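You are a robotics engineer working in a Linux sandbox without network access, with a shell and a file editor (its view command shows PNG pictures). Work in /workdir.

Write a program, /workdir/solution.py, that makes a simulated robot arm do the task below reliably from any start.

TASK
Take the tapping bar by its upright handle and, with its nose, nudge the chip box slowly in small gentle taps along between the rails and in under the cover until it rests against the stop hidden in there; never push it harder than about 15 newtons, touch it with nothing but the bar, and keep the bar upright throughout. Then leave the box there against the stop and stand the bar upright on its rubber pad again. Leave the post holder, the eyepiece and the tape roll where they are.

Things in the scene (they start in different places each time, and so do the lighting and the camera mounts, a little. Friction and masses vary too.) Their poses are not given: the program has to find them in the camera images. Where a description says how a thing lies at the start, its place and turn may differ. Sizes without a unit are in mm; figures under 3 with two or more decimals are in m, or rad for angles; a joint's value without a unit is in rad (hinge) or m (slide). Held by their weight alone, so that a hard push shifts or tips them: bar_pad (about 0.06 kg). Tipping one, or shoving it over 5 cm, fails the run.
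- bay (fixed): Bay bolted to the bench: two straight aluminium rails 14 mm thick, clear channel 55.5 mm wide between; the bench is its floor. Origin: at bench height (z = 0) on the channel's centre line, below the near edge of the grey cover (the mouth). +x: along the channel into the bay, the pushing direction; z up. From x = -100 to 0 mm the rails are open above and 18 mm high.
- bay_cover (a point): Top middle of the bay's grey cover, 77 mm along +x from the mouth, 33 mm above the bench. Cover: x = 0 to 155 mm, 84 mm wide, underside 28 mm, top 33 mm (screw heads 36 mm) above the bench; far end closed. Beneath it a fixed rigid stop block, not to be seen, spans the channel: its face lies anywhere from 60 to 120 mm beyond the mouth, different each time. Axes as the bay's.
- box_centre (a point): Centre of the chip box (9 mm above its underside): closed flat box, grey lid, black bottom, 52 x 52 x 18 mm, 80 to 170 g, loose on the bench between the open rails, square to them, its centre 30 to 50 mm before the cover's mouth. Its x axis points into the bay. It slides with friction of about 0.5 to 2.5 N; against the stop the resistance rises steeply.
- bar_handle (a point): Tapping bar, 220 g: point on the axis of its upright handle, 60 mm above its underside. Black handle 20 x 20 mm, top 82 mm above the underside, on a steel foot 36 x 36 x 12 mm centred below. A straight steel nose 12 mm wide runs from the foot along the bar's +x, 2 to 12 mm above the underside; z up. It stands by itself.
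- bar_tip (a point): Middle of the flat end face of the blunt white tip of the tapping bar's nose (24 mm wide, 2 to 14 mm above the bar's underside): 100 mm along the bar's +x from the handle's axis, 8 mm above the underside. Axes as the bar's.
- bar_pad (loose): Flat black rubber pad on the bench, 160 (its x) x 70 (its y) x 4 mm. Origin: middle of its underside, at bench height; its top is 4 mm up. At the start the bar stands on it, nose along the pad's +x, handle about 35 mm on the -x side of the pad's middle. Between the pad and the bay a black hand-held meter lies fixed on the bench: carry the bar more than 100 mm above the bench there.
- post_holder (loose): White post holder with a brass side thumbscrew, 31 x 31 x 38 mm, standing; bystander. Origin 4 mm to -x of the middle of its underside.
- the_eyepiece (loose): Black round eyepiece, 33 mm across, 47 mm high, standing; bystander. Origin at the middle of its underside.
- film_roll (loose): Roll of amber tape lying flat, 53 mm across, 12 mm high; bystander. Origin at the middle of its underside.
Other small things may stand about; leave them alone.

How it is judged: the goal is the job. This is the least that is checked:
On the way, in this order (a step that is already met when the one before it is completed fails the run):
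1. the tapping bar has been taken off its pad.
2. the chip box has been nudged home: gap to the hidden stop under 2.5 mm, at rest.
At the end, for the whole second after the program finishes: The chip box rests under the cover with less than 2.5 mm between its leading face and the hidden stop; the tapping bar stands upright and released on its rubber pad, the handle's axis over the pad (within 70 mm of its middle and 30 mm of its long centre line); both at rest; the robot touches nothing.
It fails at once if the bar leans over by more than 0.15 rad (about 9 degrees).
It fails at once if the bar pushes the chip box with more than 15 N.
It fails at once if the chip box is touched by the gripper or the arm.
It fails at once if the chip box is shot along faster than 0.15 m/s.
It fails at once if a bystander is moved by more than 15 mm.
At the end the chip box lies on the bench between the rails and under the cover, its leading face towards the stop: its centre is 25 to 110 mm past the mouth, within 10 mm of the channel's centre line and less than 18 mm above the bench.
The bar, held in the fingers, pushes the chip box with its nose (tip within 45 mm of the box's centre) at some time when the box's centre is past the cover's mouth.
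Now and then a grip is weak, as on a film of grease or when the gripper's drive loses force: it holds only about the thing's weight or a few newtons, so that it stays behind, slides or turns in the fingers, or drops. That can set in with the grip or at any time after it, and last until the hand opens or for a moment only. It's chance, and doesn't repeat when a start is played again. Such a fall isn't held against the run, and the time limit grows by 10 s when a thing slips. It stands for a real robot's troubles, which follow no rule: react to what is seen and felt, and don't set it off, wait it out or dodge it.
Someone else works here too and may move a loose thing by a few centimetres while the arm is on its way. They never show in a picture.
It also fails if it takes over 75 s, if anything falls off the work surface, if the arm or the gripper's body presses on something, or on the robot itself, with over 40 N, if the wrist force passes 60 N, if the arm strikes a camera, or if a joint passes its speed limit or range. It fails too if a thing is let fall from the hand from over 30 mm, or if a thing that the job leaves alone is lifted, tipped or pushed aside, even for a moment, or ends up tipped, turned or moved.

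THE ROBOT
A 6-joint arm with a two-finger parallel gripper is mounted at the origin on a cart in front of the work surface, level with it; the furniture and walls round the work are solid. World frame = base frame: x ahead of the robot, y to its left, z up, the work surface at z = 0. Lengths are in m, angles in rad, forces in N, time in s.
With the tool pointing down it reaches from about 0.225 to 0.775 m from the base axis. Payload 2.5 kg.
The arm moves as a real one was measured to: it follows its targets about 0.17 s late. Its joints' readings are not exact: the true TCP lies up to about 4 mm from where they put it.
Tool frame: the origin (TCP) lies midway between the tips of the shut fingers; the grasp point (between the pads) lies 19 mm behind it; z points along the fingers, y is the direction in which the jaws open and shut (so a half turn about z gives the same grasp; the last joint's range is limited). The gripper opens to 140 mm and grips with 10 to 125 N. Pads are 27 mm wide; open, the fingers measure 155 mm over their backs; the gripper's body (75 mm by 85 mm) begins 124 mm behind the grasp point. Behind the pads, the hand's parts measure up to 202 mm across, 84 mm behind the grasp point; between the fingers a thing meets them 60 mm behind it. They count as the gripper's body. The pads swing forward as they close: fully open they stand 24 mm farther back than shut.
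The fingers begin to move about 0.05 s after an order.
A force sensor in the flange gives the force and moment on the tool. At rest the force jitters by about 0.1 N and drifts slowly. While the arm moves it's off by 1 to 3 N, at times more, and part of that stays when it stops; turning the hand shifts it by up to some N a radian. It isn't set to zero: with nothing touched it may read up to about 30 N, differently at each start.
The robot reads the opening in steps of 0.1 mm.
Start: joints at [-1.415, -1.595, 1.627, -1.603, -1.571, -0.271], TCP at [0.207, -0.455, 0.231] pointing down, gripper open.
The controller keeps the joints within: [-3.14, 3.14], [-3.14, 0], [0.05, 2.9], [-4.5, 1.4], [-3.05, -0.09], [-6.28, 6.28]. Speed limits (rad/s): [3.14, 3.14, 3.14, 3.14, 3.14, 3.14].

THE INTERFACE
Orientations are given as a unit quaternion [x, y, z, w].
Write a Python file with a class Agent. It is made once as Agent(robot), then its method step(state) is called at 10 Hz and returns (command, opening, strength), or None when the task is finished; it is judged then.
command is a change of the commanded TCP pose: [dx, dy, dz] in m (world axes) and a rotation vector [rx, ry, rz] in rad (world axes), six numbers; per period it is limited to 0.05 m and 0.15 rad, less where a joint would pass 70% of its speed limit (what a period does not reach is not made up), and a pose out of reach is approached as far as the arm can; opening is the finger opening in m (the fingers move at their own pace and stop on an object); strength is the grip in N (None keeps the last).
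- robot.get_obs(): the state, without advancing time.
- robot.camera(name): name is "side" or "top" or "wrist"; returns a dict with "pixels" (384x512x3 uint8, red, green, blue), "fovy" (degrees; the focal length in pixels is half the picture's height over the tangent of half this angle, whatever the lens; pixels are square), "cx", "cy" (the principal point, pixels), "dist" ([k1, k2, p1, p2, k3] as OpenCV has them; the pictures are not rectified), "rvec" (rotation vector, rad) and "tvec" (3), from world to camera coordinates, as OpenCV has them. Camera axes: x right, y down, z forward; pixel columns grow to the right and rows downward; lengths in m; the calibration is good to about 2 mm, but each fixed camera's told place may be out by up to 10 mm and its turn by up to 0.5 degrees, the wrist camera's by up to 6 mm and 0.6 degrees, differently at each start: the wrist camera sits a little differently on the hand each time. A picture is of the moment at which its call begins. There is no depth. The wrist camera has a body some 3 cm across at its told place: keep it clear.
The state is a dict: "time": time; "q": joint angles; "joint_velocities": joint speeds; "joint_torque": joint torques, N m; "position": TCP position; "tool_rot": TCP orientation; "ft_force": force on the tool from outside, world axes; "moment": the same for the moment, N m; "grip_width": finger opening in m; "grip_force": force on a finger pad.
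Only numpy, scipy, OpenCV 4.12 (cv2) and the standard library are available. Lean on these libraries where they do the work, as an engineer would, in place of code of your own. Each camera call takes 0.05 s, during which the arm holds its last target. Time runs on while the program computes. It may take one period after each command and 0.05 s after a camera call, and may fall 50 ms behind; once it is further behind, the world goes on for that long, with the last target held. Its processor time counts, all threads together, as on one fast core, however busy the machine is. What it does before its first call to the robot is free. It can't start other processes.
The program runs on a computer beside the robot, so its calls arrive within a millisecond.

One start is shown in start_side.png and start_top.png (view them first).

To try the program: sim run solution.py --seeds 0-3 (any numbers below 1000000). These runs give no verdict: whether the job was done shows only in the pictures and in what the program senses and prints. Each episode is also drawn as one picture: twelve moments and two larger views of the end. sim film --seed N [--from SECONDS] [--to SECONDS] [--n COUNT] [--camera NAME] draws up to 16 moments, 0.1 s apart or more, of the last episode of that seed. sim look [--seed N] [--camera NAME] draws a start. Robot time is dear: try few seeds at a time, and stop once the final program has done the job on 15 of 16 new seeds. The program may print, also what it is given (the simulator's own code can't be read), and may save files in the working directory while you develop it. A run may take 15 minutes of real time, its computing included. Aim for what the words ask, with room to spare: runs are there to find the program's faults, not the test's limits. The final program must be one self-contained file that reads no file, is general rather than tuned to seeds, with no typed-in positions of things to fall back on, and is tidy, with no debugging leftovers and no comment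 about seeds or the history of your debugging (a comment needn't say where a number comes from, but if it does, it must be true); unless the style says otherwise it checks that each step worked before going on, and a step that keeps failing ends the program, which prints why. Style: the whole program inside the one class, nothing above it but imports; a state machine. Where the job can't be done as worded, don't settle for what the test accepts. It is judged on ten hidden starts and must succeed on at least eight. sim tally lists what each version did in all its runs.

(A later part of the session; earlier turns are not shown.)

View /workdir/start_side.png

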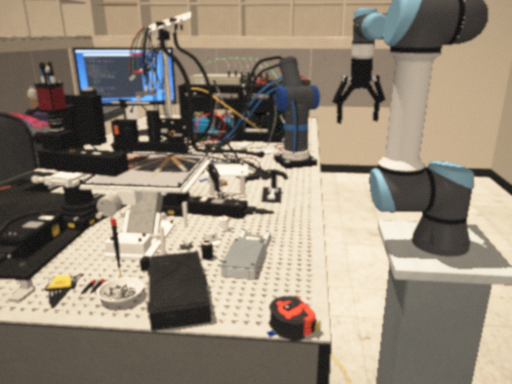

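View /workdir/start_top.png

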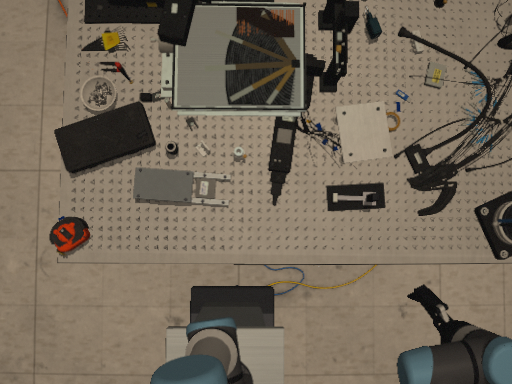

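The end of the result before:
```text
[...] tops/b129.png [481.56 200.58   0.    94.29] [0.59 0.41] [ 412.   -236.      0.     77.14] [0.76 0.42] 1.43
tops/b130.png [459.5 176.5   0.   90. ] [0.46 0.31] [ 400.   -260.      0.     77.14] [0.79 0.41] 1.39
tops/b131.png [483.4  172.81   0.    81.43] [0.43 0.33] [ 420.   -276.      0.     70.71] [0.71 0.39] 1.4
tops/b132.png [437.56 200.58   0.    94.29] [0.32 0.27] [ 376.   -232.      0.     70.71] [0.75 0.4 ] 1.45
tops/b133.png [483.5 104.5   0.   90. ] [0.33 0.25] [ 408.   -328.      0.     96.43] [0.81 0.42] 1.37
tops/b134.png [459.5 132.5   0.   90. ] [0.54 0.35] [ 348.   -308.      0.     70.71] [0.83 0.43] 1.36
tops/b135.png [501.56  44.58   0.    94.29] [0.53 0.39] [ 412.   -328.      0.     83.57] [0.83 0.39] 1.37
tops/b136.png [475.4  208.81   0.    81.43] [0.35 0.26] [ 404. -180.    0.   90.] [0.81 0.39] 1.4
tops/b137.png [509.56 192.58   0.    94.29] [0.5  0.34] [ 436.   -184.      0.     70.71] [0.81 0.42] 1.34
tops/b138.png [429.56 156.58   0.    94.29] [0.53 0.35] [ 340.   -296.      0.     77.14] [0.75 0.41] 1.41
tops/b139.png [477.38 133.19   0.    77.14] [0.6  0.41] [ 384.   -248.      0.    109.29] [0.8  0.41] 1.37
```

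```bash
cd /workdir; cat > dev/head.py <<'E'
import math

import cv2
import numpy as np
from scipy.optimize import least_squares
from scipy.spatial.transform import Rotation


class Agent:
    PERIOD = 0.1
    PAD_TOP = 0.004
    NOSE = 0.100
    GRIP_HEIGHT = 0.036
    CARRY_HEIGHT = 0.115
    PUSH_HEIGHT = 0.0055
    OPENING = 0.08
    STRENGTH = 40.0

    def __init__(self, robot):
        cv2.setNumThreads(1)
        self.robot = robot
        self.build_models()
        self.grip = self.frame(z=self.GRIP_HEIGHT, yaw=-np.pi / 2) @ self.frame(roll=np.pi)
        self.mount = np.zeros(6)
        self.state, self.running = "survey", None
        self.obs = self.target = None
        self.opening = self.OPENING
        self.strength = self.STRENGTH

    def step(self, obs):
        self.obs = obs
        if self.target is None:
            self.target = self.hand()
        while self.state is not None:
            if self.running is None:
                self.running = getattr(self, self.state)()
            try:
                goal = next(self.running)
            except StopIteration as outcome:
                self.state, self.running = outcome.value, None
                continue
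            turn = Rotation.from_matrix(goal[:3, :3] @ self.target[:3, :3].T).as_rotvec()
            command = np.r_[goal[:3, 3] - self.target[:3, 3], turn]
            self.target = goal
            return command, self.opening, self.strength
        return None

    def hand(self):
        return self.frame(*self.obs["position"], *Rotation.from_quat(self.obs["tool_rot"]).as_rotvec())

    def hold(self, periods):
        for _ in range(periods):
            yield self.target

    def move(self, goal, speed=0.35, settle=3):
        start = self.target
        shift = goal[:3, 3] - start[:3, 3]
        turn = Rotation.from_matrix(goal[:3, :3] @ start[:3, :3].T).as_rotvec()
        periods = max(2, math.ceil(np.pi / 2 * max(np.linalg.norm(shift) / speed, np.linalg.norm(turn) / 1.3) / self.PERIOD))
        for part in 0.5 - 0.5 * np.cos(np.linspace(0, np.pi, periods + 1)[1:]):
            pose = self.frame(0, 0, 0, *part * turn) @ start
            pose[:3, 3] = start[:3, 3] + part * shift
            yield pose
        yield from self.hold(settle)

    def look(self, name="wrist"):
        return self.make_view(self.robot.camera(name), name == "wrist")

    def survey(self):
        view = self.look("top")
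        plain = np.array([[x, y, .033] for x in np.arange(.02, .14, .004) for y in np.arange(-.028, .029, .004)])
        both = np.vstack([self.pad_model, self.bar_model + [-.035, 0, .004, 0, 0, 0, 0]])
        ok = lambda x, y: np.hypot(x, y) < .7
        self.bay, s = self.search(view, self.bay_model, self.frame(.5), (.2, .55), np.pi, .004, plain, ok)
        self.pad, s = self.search(view, both, self.frame(.5), (.2, .55), np.pi, .004, None, ok)
        S=[(self.pad_model,0,[]),(self.bar_model,.004,[])]
        self.bar=self.pad@self.frame(-.035,0,.004)
        for z,turn in ((.11,-1.2),(.08,0)):
            yield from self.move(self.bar@self.frame(z=z,yaw=turn)@self.grip)
            v=self.look()
            P,s=self.search(v,self.pad_model,self.pad,(.06,.06),.4,.003);P,q=self.fit(v,self.pad_model,P,(.005,.005,.006,0,0,.05))
            B,s2=self.search(v,self.bar_model,P@self.frame(-.035,0,.004),(.03,.03),.3,.002);B,q2=self.fit(v,self.bar_model,B,(.005,.005,0,0,0,.05))
            S[0][2].append((v,P));S[1][2].append((v,B));self.bar=self.level(B,.004)
        self.mount,r=self.solve_mount(S);print(self.mount,r)
        self.bar,q=self.fit(v,self.bar_model,self.bar,(.005,.005,0,0,0,.05),(8,4,2,1.5))
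        yield from self.move(self.bar@self.grip,.15)
        self.bar,q=self.fit(self.look(),self.bar_model,self.bar,(.005,.005,0,0,0,.05))
        self.opening=.034
        yield from self.move(self.bar@self.grip)
        for o in (.03,.026,.022,.018,0,0,0,0):
            self.opening=o
            yield self.target
        self.look()
        yield from self.move(self.level(self.bar,.02)@self.grip,.1);self.look()
        yield from self.move(self.level(self.bar,.115)@self.grip,.2);self.look()
        yield from self.move(self.level(self.bay@self.frame(-.195),.115)@self.grip)
        v=self.look()
        Y,s=self.search(v,self.bay_model,self.bay,(.06,.06),.2,.003);self.bay,q=self.fit(v,self.bay_model,Y,(.005,.005,.002,0,0,.05));print(s,q)
        yield from self.move(self.level(self.bay@self.frame(-.195),.045)@self.grip,.2)
        v=self.look()
        Y,q=self.fit(v,self.bay_model,self.bay,(.005,.005,.002,0,0,.05));print(Y[:3,3],q);self.bay=self.level(Y,0)
        X,s2=self.search(v,self.box_model,Y@self.frame(-.04),(.05,.05),0,.0015);X,q2=self.fit(v,self.box_model,X,(.003,.003,0,0,0,.03))
        x=(np.linalg.inv(Y)@X)[0,3]-.026;print(x,s2,q2)
        at=lambda x:self.bay@self.frame(x-.1,0,self.PUSH_HEIGHT)@self.grip
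        x-=.006
        yield from self.move(at(x),.06);self.look()
        while x<-.008:
            for d in (.0025,)*5+(0,0,-.003,0,0):
                x+=d
                yield at(x)
        self.look()
        F=lambda:-self.obs['ft_force']@self.bay[:3,0]
        f0=F()
        while F()-f0<6.5 and x<.075:
            x+=.0003
            yield at(x)
        for g in (40,15,90):
            self.strength=g
            x-=.002
            for i in range(8): yield at(x)
            f0=F()
            while F()-f0<7 and x<.075:
                x+=.0001
                yield at(x)
            yield from self.hold(4);self.look()
        return None

E
cat > dev/logger.py <<'E'

import pickle as _pk, time as _tm
_Base=Agent
class Agent(_Base):
    def __init__(s,r):
        super().__init__(r); s._f=open(f'/workdir/data/run_{_tm.time():.3f}_{np.random.default_rng().integers(999)}.pk','wb');s._st=None
    def _w(s,x): _pk.dump(x,s._f);s._f.flush()
    def make_view(s,shot,wrist):
        s._w(('pic',s.obs,shot,wrist,s.state,s.mount));return super().make_view(shot,wrist)
    def step(s,o):
        r=super().step(o)
        s._w(('obs',o,s.target,s.state,{k:getattr(s,k,None) for k in('bay','bar','pad','held','front')},s.opening))
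        if s.state!=s._st: print(f"[{o['time']:.1f} {s.state}]",end=' ');s._st=s.state
        return r
E
cat dev/head.py dev/vision_part.py dev/logger.py > dev/probe2.py; sim run dev/probe2.py --seeds 7-8
cat > dev/load.py <<'E'
import pickle,glob,numpy as np
np.set_printoptions(precision=2,suppress=True,linewidth=200)
def load(f):
    o=[];fh=open(f,'rb')
    try:
        while 1:o.append(pickle.load(fh))
    except Exception: pass
    return [x[1:] for x in o if x[0]=='obs'],[x[1:] for x in o if x[0]=='pic']
files=sorted(glob.glob('/workdir/data/run_*'))
def table(f,t0=0,t1=999):
    O,P=load(f);B=O[-1][3]['bay'];Bi=np.linalg.inv(B)
    for o,T,st,d,op in O:
        if t0<=o['time']<=t1:
            p=Bi[:3,:3]@o['position']+Bi[:3,3]
            print(f"{o['time']:.2f} {st} cmd {((Bi@T)[0,3]+.1)*1e3:.2f}",(p+[.1,0,-.036])*1e3,Bi[:3,:3]@o['ft_force'],Bi[:3,:3]@o['moment']*100,f"{o['grip_width']*1e3:.1f} {o['grip_force']:.1f}")
E
cd dev; python3 -c "
from load import *
table(files[0],6)" > /tmp/t.txt; wc -l /tmp/t.txt; sed -n '1,150p' /tmp/t.txt
```

```text
seed 7: ran (52.53 s, 1.52 s of it while the program computed)
  peaks (forces smoothed over 0.04 s; joint_speed as a share of its limit): {'wrist_N': 7.54, 'joint_speed': 0.4}
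  printed:
    [0.0 survey] [-0.00135674 -0.00068904 -0.00032106 -0.00293873 -0.00031121  0.00012313] 0.16333651150454487
    0.55450875 0.7346938775510204
    [ 5.20011956e-01  1.06270515e-01 -2.27084375e-05] 0.6870748299319728
    -0.05758176313624605 0.9190728 0.9852941176470589
    [51.2 None] 
seed 8: ran (52.48 s, 1.57 s of it while the program computed)
  peaks (forces smoothed over 0.04 s; joint_speed as a share of its limit): {'wrist_N': 11.98, 'joint_speed': 0.37}
  printed:
    [0.0 survey] [-1.43773175e-03 -1.83613476e-04 -1.47644542e-05 -2.64212627e-03
     -2.17596021e-04  2.29404880e-04] 0.14237978029395215
    0.57009333 0.7551020408163265
    [ 4.68127156e-01  8.69707735e-02 -3.19093598e-04] 0.6836734693877551
    -0.056740578324137855 0.890288 1.0
    [51.1 None] 
seed 7 drawn, picture: /workdir/pics/film_7_7.png
seed 8 drawn, picture: /workdir/pics/film_7_8.png
2 run
447 /tmp/t.txt
6.03 survey cmd -367.46 [-367.39   34.33    6.76] [-1.06 -3.61  4.82] [ 6.65 -7.01 -3.04] 80.0 0.0
6.12 survey cmd -367.46 [-367.39   34.36    4.82] [-0.93 -3.9   5.4 ] [ 7.31 -6.39 -2.79] 80.0 0.0
6.22 survey cmd -367.45 [-367.43   34.34    4.24] [-1.02 -4.57  5.03] [ 5.11 -5.39 -4.16] 80.0 0.0
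6.38 survey cmd -367.43 [-367.46   34.38    4.04] [-0.56 -3.93  4.91] [ 5.58 -5.31 -4.53] 70.1 0.0
6.47 survey cmd -367.43 [-367.45   34.7     4.01] [-0.83 -4.47  5.32] [ 6.06 -7.25 -3.67] 45.2 0.0
6.58 survey cmd -367.43 [-367.44   35.16    4.  ] [-0.72 -4.26  4.79] [ 6.56 -7.41 -3.  ] 34.0 0.0
6.67 survey cmd -367.43 [-367.43   35.39    4.  ] [-0.63 -4.09  4.95] [ 5.61 -6.53 -2.28] 34.0 0.0
6.78 survey cmd -367.43 [-367.43   35.47    4.  ] [-0.81 -4.3   5.25] [ 7.18 -6.19 -3.33] 34.0 0.0
6.88 survey cmd -367.43 [-367.43   35.5     4.  ] [-1.2  -4.25  5.02] [ 6.5  -6.39 -5.12] 30.1 0.0
6.97 survey cmd -367.43 [-367.43   35.5     4.  ] [-0.69 -4.31  5.12] [ 6.36 -5.91 -4.53] 26.2 0.0
7.08 survey cmd -367.43 [-367.43   35.51    4.  ] [-0.57 -4.54  5.13] [ 6.02 -4.78 -4.01] 22.2 0.0
7.17 survey cmd -367.43 [-367.53   35.49    4.09] [-0.61 -3.74  6.24] [ 20.7  -12.55  -3.94] 19.2 33.1
7.28 survey cmd -367.43 [-367.53   35.5     4.11] [-0.89 -3.92  6.18] [20.5  -6.75 -5.23] 19.1 39.7
7.38 survey cmd -367.43 [-367.53   35.5     4.11] [-0.53 -3.84  5.92] [19.47 -6.28 -4.77] 19.1 39.7
7.47 survey cmd -367.43 [-367.53   35.5     4.12] [-1.19 -3.77  6.36] [21.   -6.52 -5.44] 19.1 39.7
7.58 survey cmd -367.43 [-367.53   35.5     4.11] [-0.94 -3.84  5.63] [18.42 -6.78 -6.11] 19.1 39.7
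7.72 survey cmd -367.43 [-367.37   35.59    4.29] [-0.35 -3.71  1.69] [ 7.01 -3.92 -3.71] 19.1 39.3
7.83 survey cmd -367.43 [-367.19   35.68    6.6 ] [ 0.19 -4.35  2.57] [ 6.67 -5.54 -3.79] 19.1 39.3
7.92 survey cmd -367.43 [-367.28   35.62   11.94] [-1.01 -4.13  2.64] [ 5.6  -5.97 -4.73] 19.1 39.3
8.03 survey cmd -367.43 [-367.39   35.52   16.73] [-0.09 -3.8   2.8 ] [ 4.56 -3.73 -4.32] 19.1 39.3
8.12 survey cmd -367.43 [-367.38   35.53   18.86] [-0.42 -3.27  2.75] [ 5.69 -3.99 -3.71] 19.1 39.3
8.22 survey cmd -367.43 [-367.33   35.57   19.52] [-0.95 -3.81  2.46] [ 4.91 -3.64 -3.86] 19.1 39.3
8.38 survey cmd -367.43 [-367.24   35.64   20.01] [-0.67 -3.85  1.78] [ 5.25 -3.86 -4.89] 19.1 39.3
8.47 survey cmd -367.43 [-367.17   35.7    22.52] [ 0.37 -3.93  1.14] [ 7.23 -4.47 -5.17] 19.1 39.3
8.57 survey cmd -367.43 [-367.17   35.7    29.68] [-0.93 -3.24  0.7 ] [ 5.32 -2.87 -3.98] 19.1 39.3
8.68 survey cmd -367.43 [-367.29   35.61   41.9 ] [ 0.63 -4.61  1.35] [ 4.89 -4.26 -6.87] 19.1 39.3
8.78 survey cmd -367.43 [-367.46   35.49   57.8 ] [ 0.53 -2.97  1.71] [ 5.45 -3.62 -4.26] 19.1 39.3
8.88 survey cmd -367.43 [-367.6    35.39   75.08] [ 0.79 -4.64  1.82] [ 3.74 -3.45 -6.44] 19.1 39.3
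8.97 survey cmd -367.43 [-367.66   35.34   91.17] [-0.48 -5.    2.35] [ 5.49 -4.15 -5.07] 19.1 39.3
9.07 survey cmd -367.43 [-367.65   35.34  103.61] [-1.1 -3.7  4. ] [ 6.5  -2.31 -4.07] 19.1 39.3
9.18 survey cmd -367.43 [-367.56   35.4   110.78] [-0.82 -3.74  2.78] [ 4.34 -3.56 -4.92] 19.1 39.3
9.28 survey cmd -367.43 [-367.44   35.49  113.56] [ 0.6  -3.38  2.41] [ 4.76 -3.54 -4.75] 19.1 39.3
9.38 survey cmd -363.56 [-367.36   35.55  114.42] [ 0.08 -3.55  2.51] [ 5.39 -3.21 -5.2 ] 19.1 39.3
9.53 survey cmd -352.19 [-366.99   35.51  114.72] [ 0.41 -2.7   2.11] [ 6.82  3.72 -4.58] 19.1 39.3
9.62 survey cmd -333.98 [-364.22   35.26  114.66] [-0.86 -3.5   2.05] [ 8.97 11.46 -4.51] 19.1 39.3
9.72 survey cmd -309.98 [-356.24   34.25  114.71] [-1.63 -3.19  3.15] [ 7.87 15.23 -3.4 ] 19.1 39.3
9.82 survey cmd -281.59 [-341.85   32.4   114.75] [-1.16 -4.94  3.3 ] [ 9.4  11.31 -4.92] 19.1 39.3
9.93 survey cmd -250.46 [-321.43   29.74  114.83] [-0.5  -4.12  2.82] [ 9.07 10.09 -4.31] 19.1 39.3
10.03 survey cmd -218.40 [-295.99   26.46  114.92] [-1.12 -3.82  2.75] [ 7.63  5.7  -3.04] 19.1 39.3
10.12 survey cmd -187.27 [-266.99   22.77  114.98] [-0.22 -3.71  3.01] [ 5.69  0.54 -3.77] 19.1 39.3
10.22 survey cmd -158.88 [-236.1    18.92  115.01] [-0.91 -4.36  2.68] [ 7.17 -4.25 -2.56] 19.1 39.3
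10.32 survey cmd -134.89 [-205.14   15.18  115.  ] [ 0.42 -5.02  2.15] [ 4.81 -9.51 -5.08] 19.1 39.3
10.43 survey cmd -116.67 [-175.88   11.74  114.98] [ 1.7  -3.78  2.73] [  4.92 -14.67  -5.49] 19.1 39.3
10.53 survey cmd -105.30 [-150.03    8.82  114.95] [ 0.92 -3.79  2.06] [  5.91 -18.07  -2.79] 19.1 39.3
10.62 survey cmd -101.44 [-129.08    6.54  114.92] [ 1.04 -4.76  3.68] [  3.78 -22.26  -2.94] 19.1 39.2
10.72 survey cmd -101.44 [-114.25    4.95  114.96] [ 0.39 -4.41  2.42] [  5.77 -24.96  -3.38] 19.1 39.2
10.82 survey cmd -101.44 [-106.03    4.18  114.89] [ 0.67 -4.56  2.55] [  5.56 -17.67  -3.47] 19.1 39.2
10.93 survey cmd -101.44 [-102.82    3.89  114.86] [-0.24 -4.16  2.15] [ 5.38 -8.91 -4.45] 19.1 39.2
11.03 survey cmd -100.95 [-101.8     3.8   114.84] [ 0.15 -4.55  2.84] [ 6.02 -6.51 -4.72] 19.1 39.2
11.18 survey cmd -99.62 [-101.44    3.69  114.47] [ 0.03 -4.1   3.08] [ 7.29 -3.23 -3.97] 19.1 39.2
11.28 survey cmd -97.79 [-101.11    3.39  111.22] [ 1.15 -4.59  4.34] [ 6.04 -2.19 -6.89] 19.1 39.2
11.38 survey cmd -95.97 [-100.26    2.72  102.31] [-0.95 -4.98  3.64] [ 8.55 -1.76 -5.19] 19.1 39.2
11.47 survey cmd -94.64 [-98.82   1.87  88.26] [-0.1  -4.97  2.96] [ 6.98 -3.19 -5.9 ] 19.1 39.2
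11.57 survey cmd -94.15 [-97.1    1.05  72.17] [ 0.5  -4.42  2.81] [ 8.13 -6.74 -5.62] 19.1 39.2
11.68 survey cmd -94.15 [-95.53   0.48  58.21] [-0.23 -4.97  2.17] [ 6.51 -7.07 -4.59] 19.1 39.2
11.78 survey cmd -94.15 [-94.55   0.17  49.75] [-0.09 -4.31  2.82] [ 6.7  -5.39 -3.58] 19.1 39.2
11.88 survey cmd -94.15 [-94.2   -0.06  46.37] [ 0.21 -4.42  3.09] [ 7.48 -4.69 -3.85] 19.1 39.2
11.97 survey cmd -93.76 [-94.1   -0.16  45.28] [-0.31 -4.36  3.19] [ 7.44 -4.59 -4.23] 19.1 39.2
12.12 survey cmd -92.60 [-94.05  -0.22  44.87] [-0.51 -3.7   3.13] [ 8.25 -4.84 -3.12] 19.1 39.2
12.22 survey cmd -90.72 [-93.77  -0.24  44.47] [ 0.27 -4.74  3.04] [ 7.95 -3.59 -3.97] 19.1 39.2
12.32 survey cmd -88.24 [-92.96  -0.24  43.42] [ 0.24 -4.31  3.36] [ 6.64 -2.24 -3.87] 19.1 39.2
12.43 survey cmd -85.26 [-91.49  -0.24  41.56] [-0.34 -4.09  3.28] [ 7.88 -2.33 -4.28] 19.1 39.2
12.53 survey cmd -81.94 [-89.38  -0.21  38.9 ] [-0.57 -4.44  3.06] [ 5.91 -2.79 -3.52] 19.1 39.2
12.62 survey cmd -78.45 [-86.72  -0.18  35.55] [ 0.32 -4.68  3.29] [ 7.03 -2.07 -4.66] 19.1 39.2
12.72 survey cmd -74.95 [-83.65  -0.15  31.7 ] [-0.48 -5.01  3.06] [ 7.67 -3.06 -4.21] 19.1 39.2
12.82 survey cmd -71.63 [-80.32  -0.11  27.5 ] [-0.12 -4.53  3.65] [ 8.71 -3.98 -4.16] 19.1 39.2
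12.93 survey cmd -68.65 [-76.88  -0.06  23.19] [ 0.44 -4.66  2.48] [ 6.73 -4.58 -5.72] 19.1 39.2
13.03 survey cmd -66.17 [-73.52  -0.01  18.97] [-0.73 -5.54  2.14] [ 6.95 -4.6  -4.71] 19.1 39.2
13.12 survey cmd -64.30 [-70.41   0.04  15.05] [ 0.22 -5.    2.3 ] [ 6.07 -4.71 -4.98] 19.1 39.2
13.22 survey cmd -63.13 [-67.7    0.08  11.65] [ 0.1  -4.97  2.21] [ 6.58 -6.19 -5.56] 19.1 39.2
13.32 survey cmd -62.74 [-65.51   0.12   8.91] [ 0.59 -4.65  3.14] [ 6.34 -6.03 -5.19] 19.1 39.2
13.43 survey cmd -62.74 [-63.97   0.16   6.99] [ 0.13 -4.18  2.92] [ 8.84 -5.49 -4.6 ] 19.1 39.2
13.53 survey cmd -62.74 [-63.13   0.17   5.93] [-0.97 -4.81  3.01] [ 8.56 -7.04 -4.31] 19.1 39.2
13.62 survey cmd -62.74 [-62.81   0.16   5.52] [ 0.03 -4.72  3.54] [ 8.95 -4.65 -3.79] 19.1 39.2
13.72 survey cmd -60.24 [-62.72   0.15   5.4 ] [ 0.21 -4.23  3.04] [ 7.1  -4.76 -6.51] 19.1 39.2
13.88 survey cmd -57.74 [-62.48   0.15   5.35] [-0.17 -4.51  3.2 ] [ 6.86  0.13 -4.94] 19.1 39.2
13.97 survey cmd -55.24 [-61.08   0.14   5.34] [-0.38 -4.69  2.89] [ 7.17 -1.46 -4.34] 19.1 39.2
14.07 survey cmd -52.74 [-58.95   0.15   5.34] [ 0.17 -3.85  2.62] [ 8.07 -2.92 -4.6 ] 19.1 39.2
14.18 survey cmd -50.24 [-56.6    0.14   5.35] [-0.31 -4.67  2.68] [ 6.53  9.38 -4.52] 19.1 39.3
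14.28 survey cmd -50.24 [-54.14   0.14   5.35] [-0.32 -4.58  2.24] [ 5.56  8.58 -4.22] 19.1 39.3
14.38 survey cmd -50.24 [-51.84   0.14   5.35] [-0.16 -5.04  2.55] [ 7.28  2.35 -3.72] 19.1 39.3
14.47 survey cmd -53.24 [-50.74   0.14   5.35] [ 0.12 -5.22  2.61] [ 6.09  4.29 -6.13] 19.1 39.3
14.57 survey cmd -53.24 [-50.65   0.15   5.35] [ 0.42 -4.86  2.54] [ 6.14 -7.99 -4.59] 19.1 39.3
14.68 survey cmd -53.24 [-51.9    0.14   5.35] [-0.27 -4.76  2.54] [ 6.62 -2.3  -3.73] 19.1 39.3
14.78 survey cmd -50.74 [-52.75   0.14   5.34] [ 0.04 -4.84  2.06] [ 6.75 -3.04 -4.22] 19.1 39.3
14.88 survey cmd -48.24 [-52.78   0.14   5.34] [-0.11 -4.57  1.86] [ 5.56  0.12 -4.25] 19.1 39.3
14.97 survey cmd -45.74 [-51.53   0.15   5.33] [ 0.07 -4.33  2.52] [ 7.68 -1.63 -3.04] 19.1 39.3
15.07 survey cmd -43.24 [-49.47   0.14   5.34] [-0.99 -4.56  2.35] [ 7.12 10.04 -4.12] 19.1 39.3
15.18 survey cmd -40.74 [-47.1    0.14   5.34] [-0.56 -4.98  2.9 ] [ 8.44  6.43 -4.13] 19.1 39.3
15.28 survey cmd -40.74 [-44.63   0.14   5.35] [ 0.27 -4.99  3.03] [ 8.37  6.9  -3.98] 19.1 39.3
15.38 survey cmd -40.74 [-42.34   0.15   5.34] [ 0.14 -4.22  2.16] [ 6.53  2.94 -5.28] 19.1 39.3
15.47 survey cmd -43.74 [-41.24   0.15   5.35] [-0.31 -4.5   2.73] [ 6.98  5.74 -4.93] 19.1 39.3
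15.57 survey cmd -43.74 [-41.16   0.15   5.35] [ 0.29 -4.6   2.34] [ 7.15 -8.83 -4.44] 19.1 39.3
15.68 survey cmd -43.74 [-42.4    0.14   5.35] [ 0.38 -4.48  1.99] [ 6.93 -1.49 -3.97] 19.1 39.3
15.78 survey cmd -41.24 [-43.25   0.15   5.34] [ 0.17 -4.66  2.2 ] [ 8.32 -2.59 -4.91] 19.1 39.3
15.88 survey cmd -38.74 [-43.29   0.14   5.34] [ 0.26 -4.79  2.57] [ 6.29 -0.3  -4.45] 19.1 39.3
15.97 survey cmd -36.24 [-42.04   0.15   5.33] [ 0.05 -4.37  2.05] [ 6.9  -2.03 -5.4 ] 19.1 39.3
16.07 survey cmd -33.74 [-39.98   0.14   5.35] [-0.64 -4.66  2.52] [ 7.03 11.47 -5.08] 19.1 39.3
16.18 survey cmd -31.24 [-37.6    0.14   5.35] [-0.81 -4.4   2.56] [ 6.75  9.31 -3.85] 19.1 39.3
16.27 survey cmd -31.24 [-35.14   0.14   5.35] [-0.95 -4.17  2.47] [ 6.04  7.3  -4.98] 19.1 39.3
16.38 survey cmd -31.24 [-32.85   0.14   5.35] [ 0.17 -4.03  2.92] [ 9.02  1.32 -4.1 ] 19.1 39.3
16.48 survey cmd -34.24 [-31.74   0.15   5.35] [ 0.13 -4.14  2.68] [ 8.01  4.59 -3.95] 19.1 39.3
16.57 survey cmd -34.24 [-31.66   0.15   5.35] [ 0.33 -4.37  2.93] [ 7.81 -8.89 -4.27] 19.1 39.3
16.68 survey cmd -34.24 [-32.9    0.15   5.35] [-0.45 -4.39  2.75] [ 5.4  -1.81 -6.1 ] 19.1 39.3
16.77 survey cmd -31.74 [-33.76   0.15   5.34] [ 0.85 -4.28  2.96] [ 7.5  -1.68 -5.73] 19.1 39.3
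16.88 survey cmd -29.24 [-33.79   0.14   5.34] [ 0.33 -4.42  2.68] [ 6.97 -2.46 -5.45] 19.1 39.3
16.98 survey cmd -26.74 [-32.54   0.15   5.34] [ 0.03 -4.26  2.57] [ 7.75 -1.37 -4.76] 19.1 39.3
17.07 survey cmd -24.24 [-30.48   0.14   5.35] [-0.32 -4.79  3.05] [ 5.86  8.63 -5.06] 19.1 39.3
17.18 survey cmd -21.74 [-28.11   0.15   5.35] [ 0.24 -4.8   3.24] [ 6.75  7.49 -5.21] 19.1 39.3
17.27 survey cmd -21.74 [-25.64   0.14   5.35] [ 0.07 -4.31  2.43] [ 8.78  7.73 -3.76] 19.1 39.3
17.38 survey cmd -21.74 [-23.35   0.15   5.35] [-0.2  -4.65  2.41] [ 8.61  2.7  -4.38] 19.1 39.3
17.48 survey cmd -24.74 [-22.24   0.15   5.35] [-0.68 -4.36  2.12] [ 6.23  5.1  -4.29] 19.1 39.3
17.57 survey cmd -24.74 [-22.16   0.15   5.35] [ 0.22 -4.09  2.33] [ 4.84 -8.37 -4.88] 19.1 39.3
17.68 survey cmd -24.74 [-23.4    0.15   5.35] [ 0.54 -3.88  2.57] [ 6.82 -1.33 -5.01] 19.1 39.3
17.77 survey cmd -22.24 [-24.26   0.15   5.34] [ 0.54 -3.95  2.41] [ 7.42 -2.71 -4.44] 19.1 39.3
17.88 survey cmd -19.74 [-24.3    0.15   5.34] [ 0.14 -4.04  2.21] [ 7.71 -0.39 -4.91] 19.1 39.3
17.98 survey cmd -17.24 [-23.04   0.15   5.34] [-0.42 -4.37  2.25] [ 5.7  -2.06 -4.32] 19.1 39.3
18.07 survey cmd -14.74 [-20.98   0.14   5.35] [-0.17 -4.75  2.03] [ 6.08  9.51 -4.82] 19.1 39.3
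18.18 survey cmd -12.24 [-18.61   0.14   5.35] [ 0.09 -4.65  3.31] [ 7.38  6.7  -4.46] 19.1 39.3
18.27 survey cmd -12.24 [-16.15   0.14   5.35] [ 0.01 -5.06  2.33] [ 6.21  7.54 -5.02] 19.1 39.3
18.38 survey cmd -12.24 [-13.86   0.15   5.35] [ 0.2  -4.92  2.65] [ 6.36  2.43 -4.81] 19.1 39.3
18.48 survey cmd -15.24 [-12.75   0.16   5.34] [-0.51 -4.92  2.22] [ 7.33  4.19 -4.66] 19.1 39.3
18.57 survey cmd -15.24 [-12.67   0.16   5.34] [ 0.08 -4.84  2.57] [  6.69 -10.59  -4.7 ] 19.1 39.3
18.68 survey cmd -15.24 [-13.91   0.15   5.34] [-0.43 -4.8   2.22] [ 6.11 -0.29 -5.12] 19.1 39.3
18.77 survey cmd -12.74 [-14.76   0.15   5.34] [ 0.03 -4.51  2.66] [ 6.24 -2.72 -4.49] 19.1 39.3
18.88 survey cmd -10.24 [-14.79   0.15   5.34] [ 0.5  -3.94  2.67] [ 5.97 -0.17 -5.37] 19.1 39.3
18.98 survey cmd -7.74 [-13.55   0.15   5.34] [-0.23 -3.88  2.55] [ 7.46 -2.45 -4.83] 19.1 39.3
19.07 survey cmd -5.24 [-11.48   0.15   5.34] [-0.57 -3.99  2.98] [ 6.55  8.77 -2.82] 19.1 39.3
19.18 survey cmd -2.74 [-9.11  0.15  5.35] [-0.43 -3.89  2.93] [ 6.56  7.52 -3.3 ] 19.1 39.3
19.27 survey cmd -2.74 [-6.65  0.14  5.35] [-0.33 -4.39  2.48] [ 7.08  8.15 -4.79] 19.1 39.3
19.38 survey cmd -2.74 [-4.36  0.15  5.35] [-0.13 -5.19  2.98] [ 7.2   2.26 -3.48] 19.1 39.3
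19.48 survey cmd -5.74 [-3.25  0.16  5.34] [-0.04 -4.27  3.18] [ 8.02  4.43 -4.23] 19.1 39.3
19.57 survey cmd -5.74 [-3.17  0.16  5.35] [ 0.51 -4.59  2.77] [ 5.72 -8.46 -4.05] 19.1 39.3
19.68 survey cmd -5.74 [-4.41  0.15  5.35] [ 0.75 -3.97  3.27] [10.25 -2.78 -4.45] 19.1 39.3
19.77 survey cmd -5.44 [-5.27  0.15  5.34] [ 0.2  -4.23  2.85] [ 7.2  -2.29 -4.41] 19.1 39.3
19.93 survey cmd -5.14 [-5.6   0.15  5.34] [ 0.42 -3.67  3.04] [ 7.34 -3.53 -4.25] 19.1 39.3
20.02 survey cmd -4.84 [-5.43  0.16  5.34] [ 0.32 -3.9   2.61] [ 7.04 -4.4  -6.  ] 19.1 39.3
20.12 survey cmd -4.54 [-5.23  0.15  5.34] [ 0.53 -3.83  2.63] [ 8.66 -3.89 -6.57] 19.1 39.3
20.23 survey cmd -4.24 [-4.95  0.15  5.34] [ 0.81 -4.17  2.26] [ 7.46 -4.45 -5.63] 19.1 39.3
20.32 survey cmd -3.94 [-4.66  0.16  5.34] [-0.23 -4.07  2.82] [ 7.79 -4.12 -3.09] 19.1 39.3
20.43 survey cmd -3.64 [-4.36  0.16  5.34] [-0.23 -3.73  2.71] [ 7.43 -4.51 -4.53] 19.1 39.3
20.52 survey cmd -3.34 [-4.06  0.15  5.34] [-0.43 -3.75  2.62] [ 7.17 -4.91 -4.22] 19.1 39.3
20.62 survey cmd -3.04 [-3.76  0.16  5.34] [-0.31 -4.    2.23] [ 7.57 -3.33 -4.9 ] 19.1 39.3
20.73 survey cmd -2.74 [-3.46  0.16  5.34] [ 0.09 -3.96  2.69] [ 6.45 -4.3  -4.82] 19.1 39.3
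20.82 survey cmd -2.44 [-3.16  0.16  5.34] [-0.23 -3.74  2.67] [ 7.79 -4.51 -5.05] 19.1 39.3
20.93 survey cmd -2.14 [-2.9   0.15  5.35] [-0.03 -3.92  2.86] [ 8.02  9.45 -4.91] 19.1 39.3
21.02 survey cmd -1.84 [-2.61  0.15  5.35] [-0.36 -3.61  3.11] [ 7.22  7.62 -4.88] 19.1 39.3
21.12 survey cmd -1.54 [-2.31  0.15  5.35] [-0.65 -3.25  2.98] [ 8.21  6.81 -4.62] 19.1 39.3
21.23 survey cmd -1.24 [-2.01  0.15  5.35] [-0.7  -3.82  2.44] [ 7.9   5.85 -3.56] 19.1 39.3
21.32 survey cmd -0.94 [-1.71  0.15  5.35] [-0.82 -3.83  2.6 ] [ 6.18  9.5  -3.46] 19.1 39.3
```

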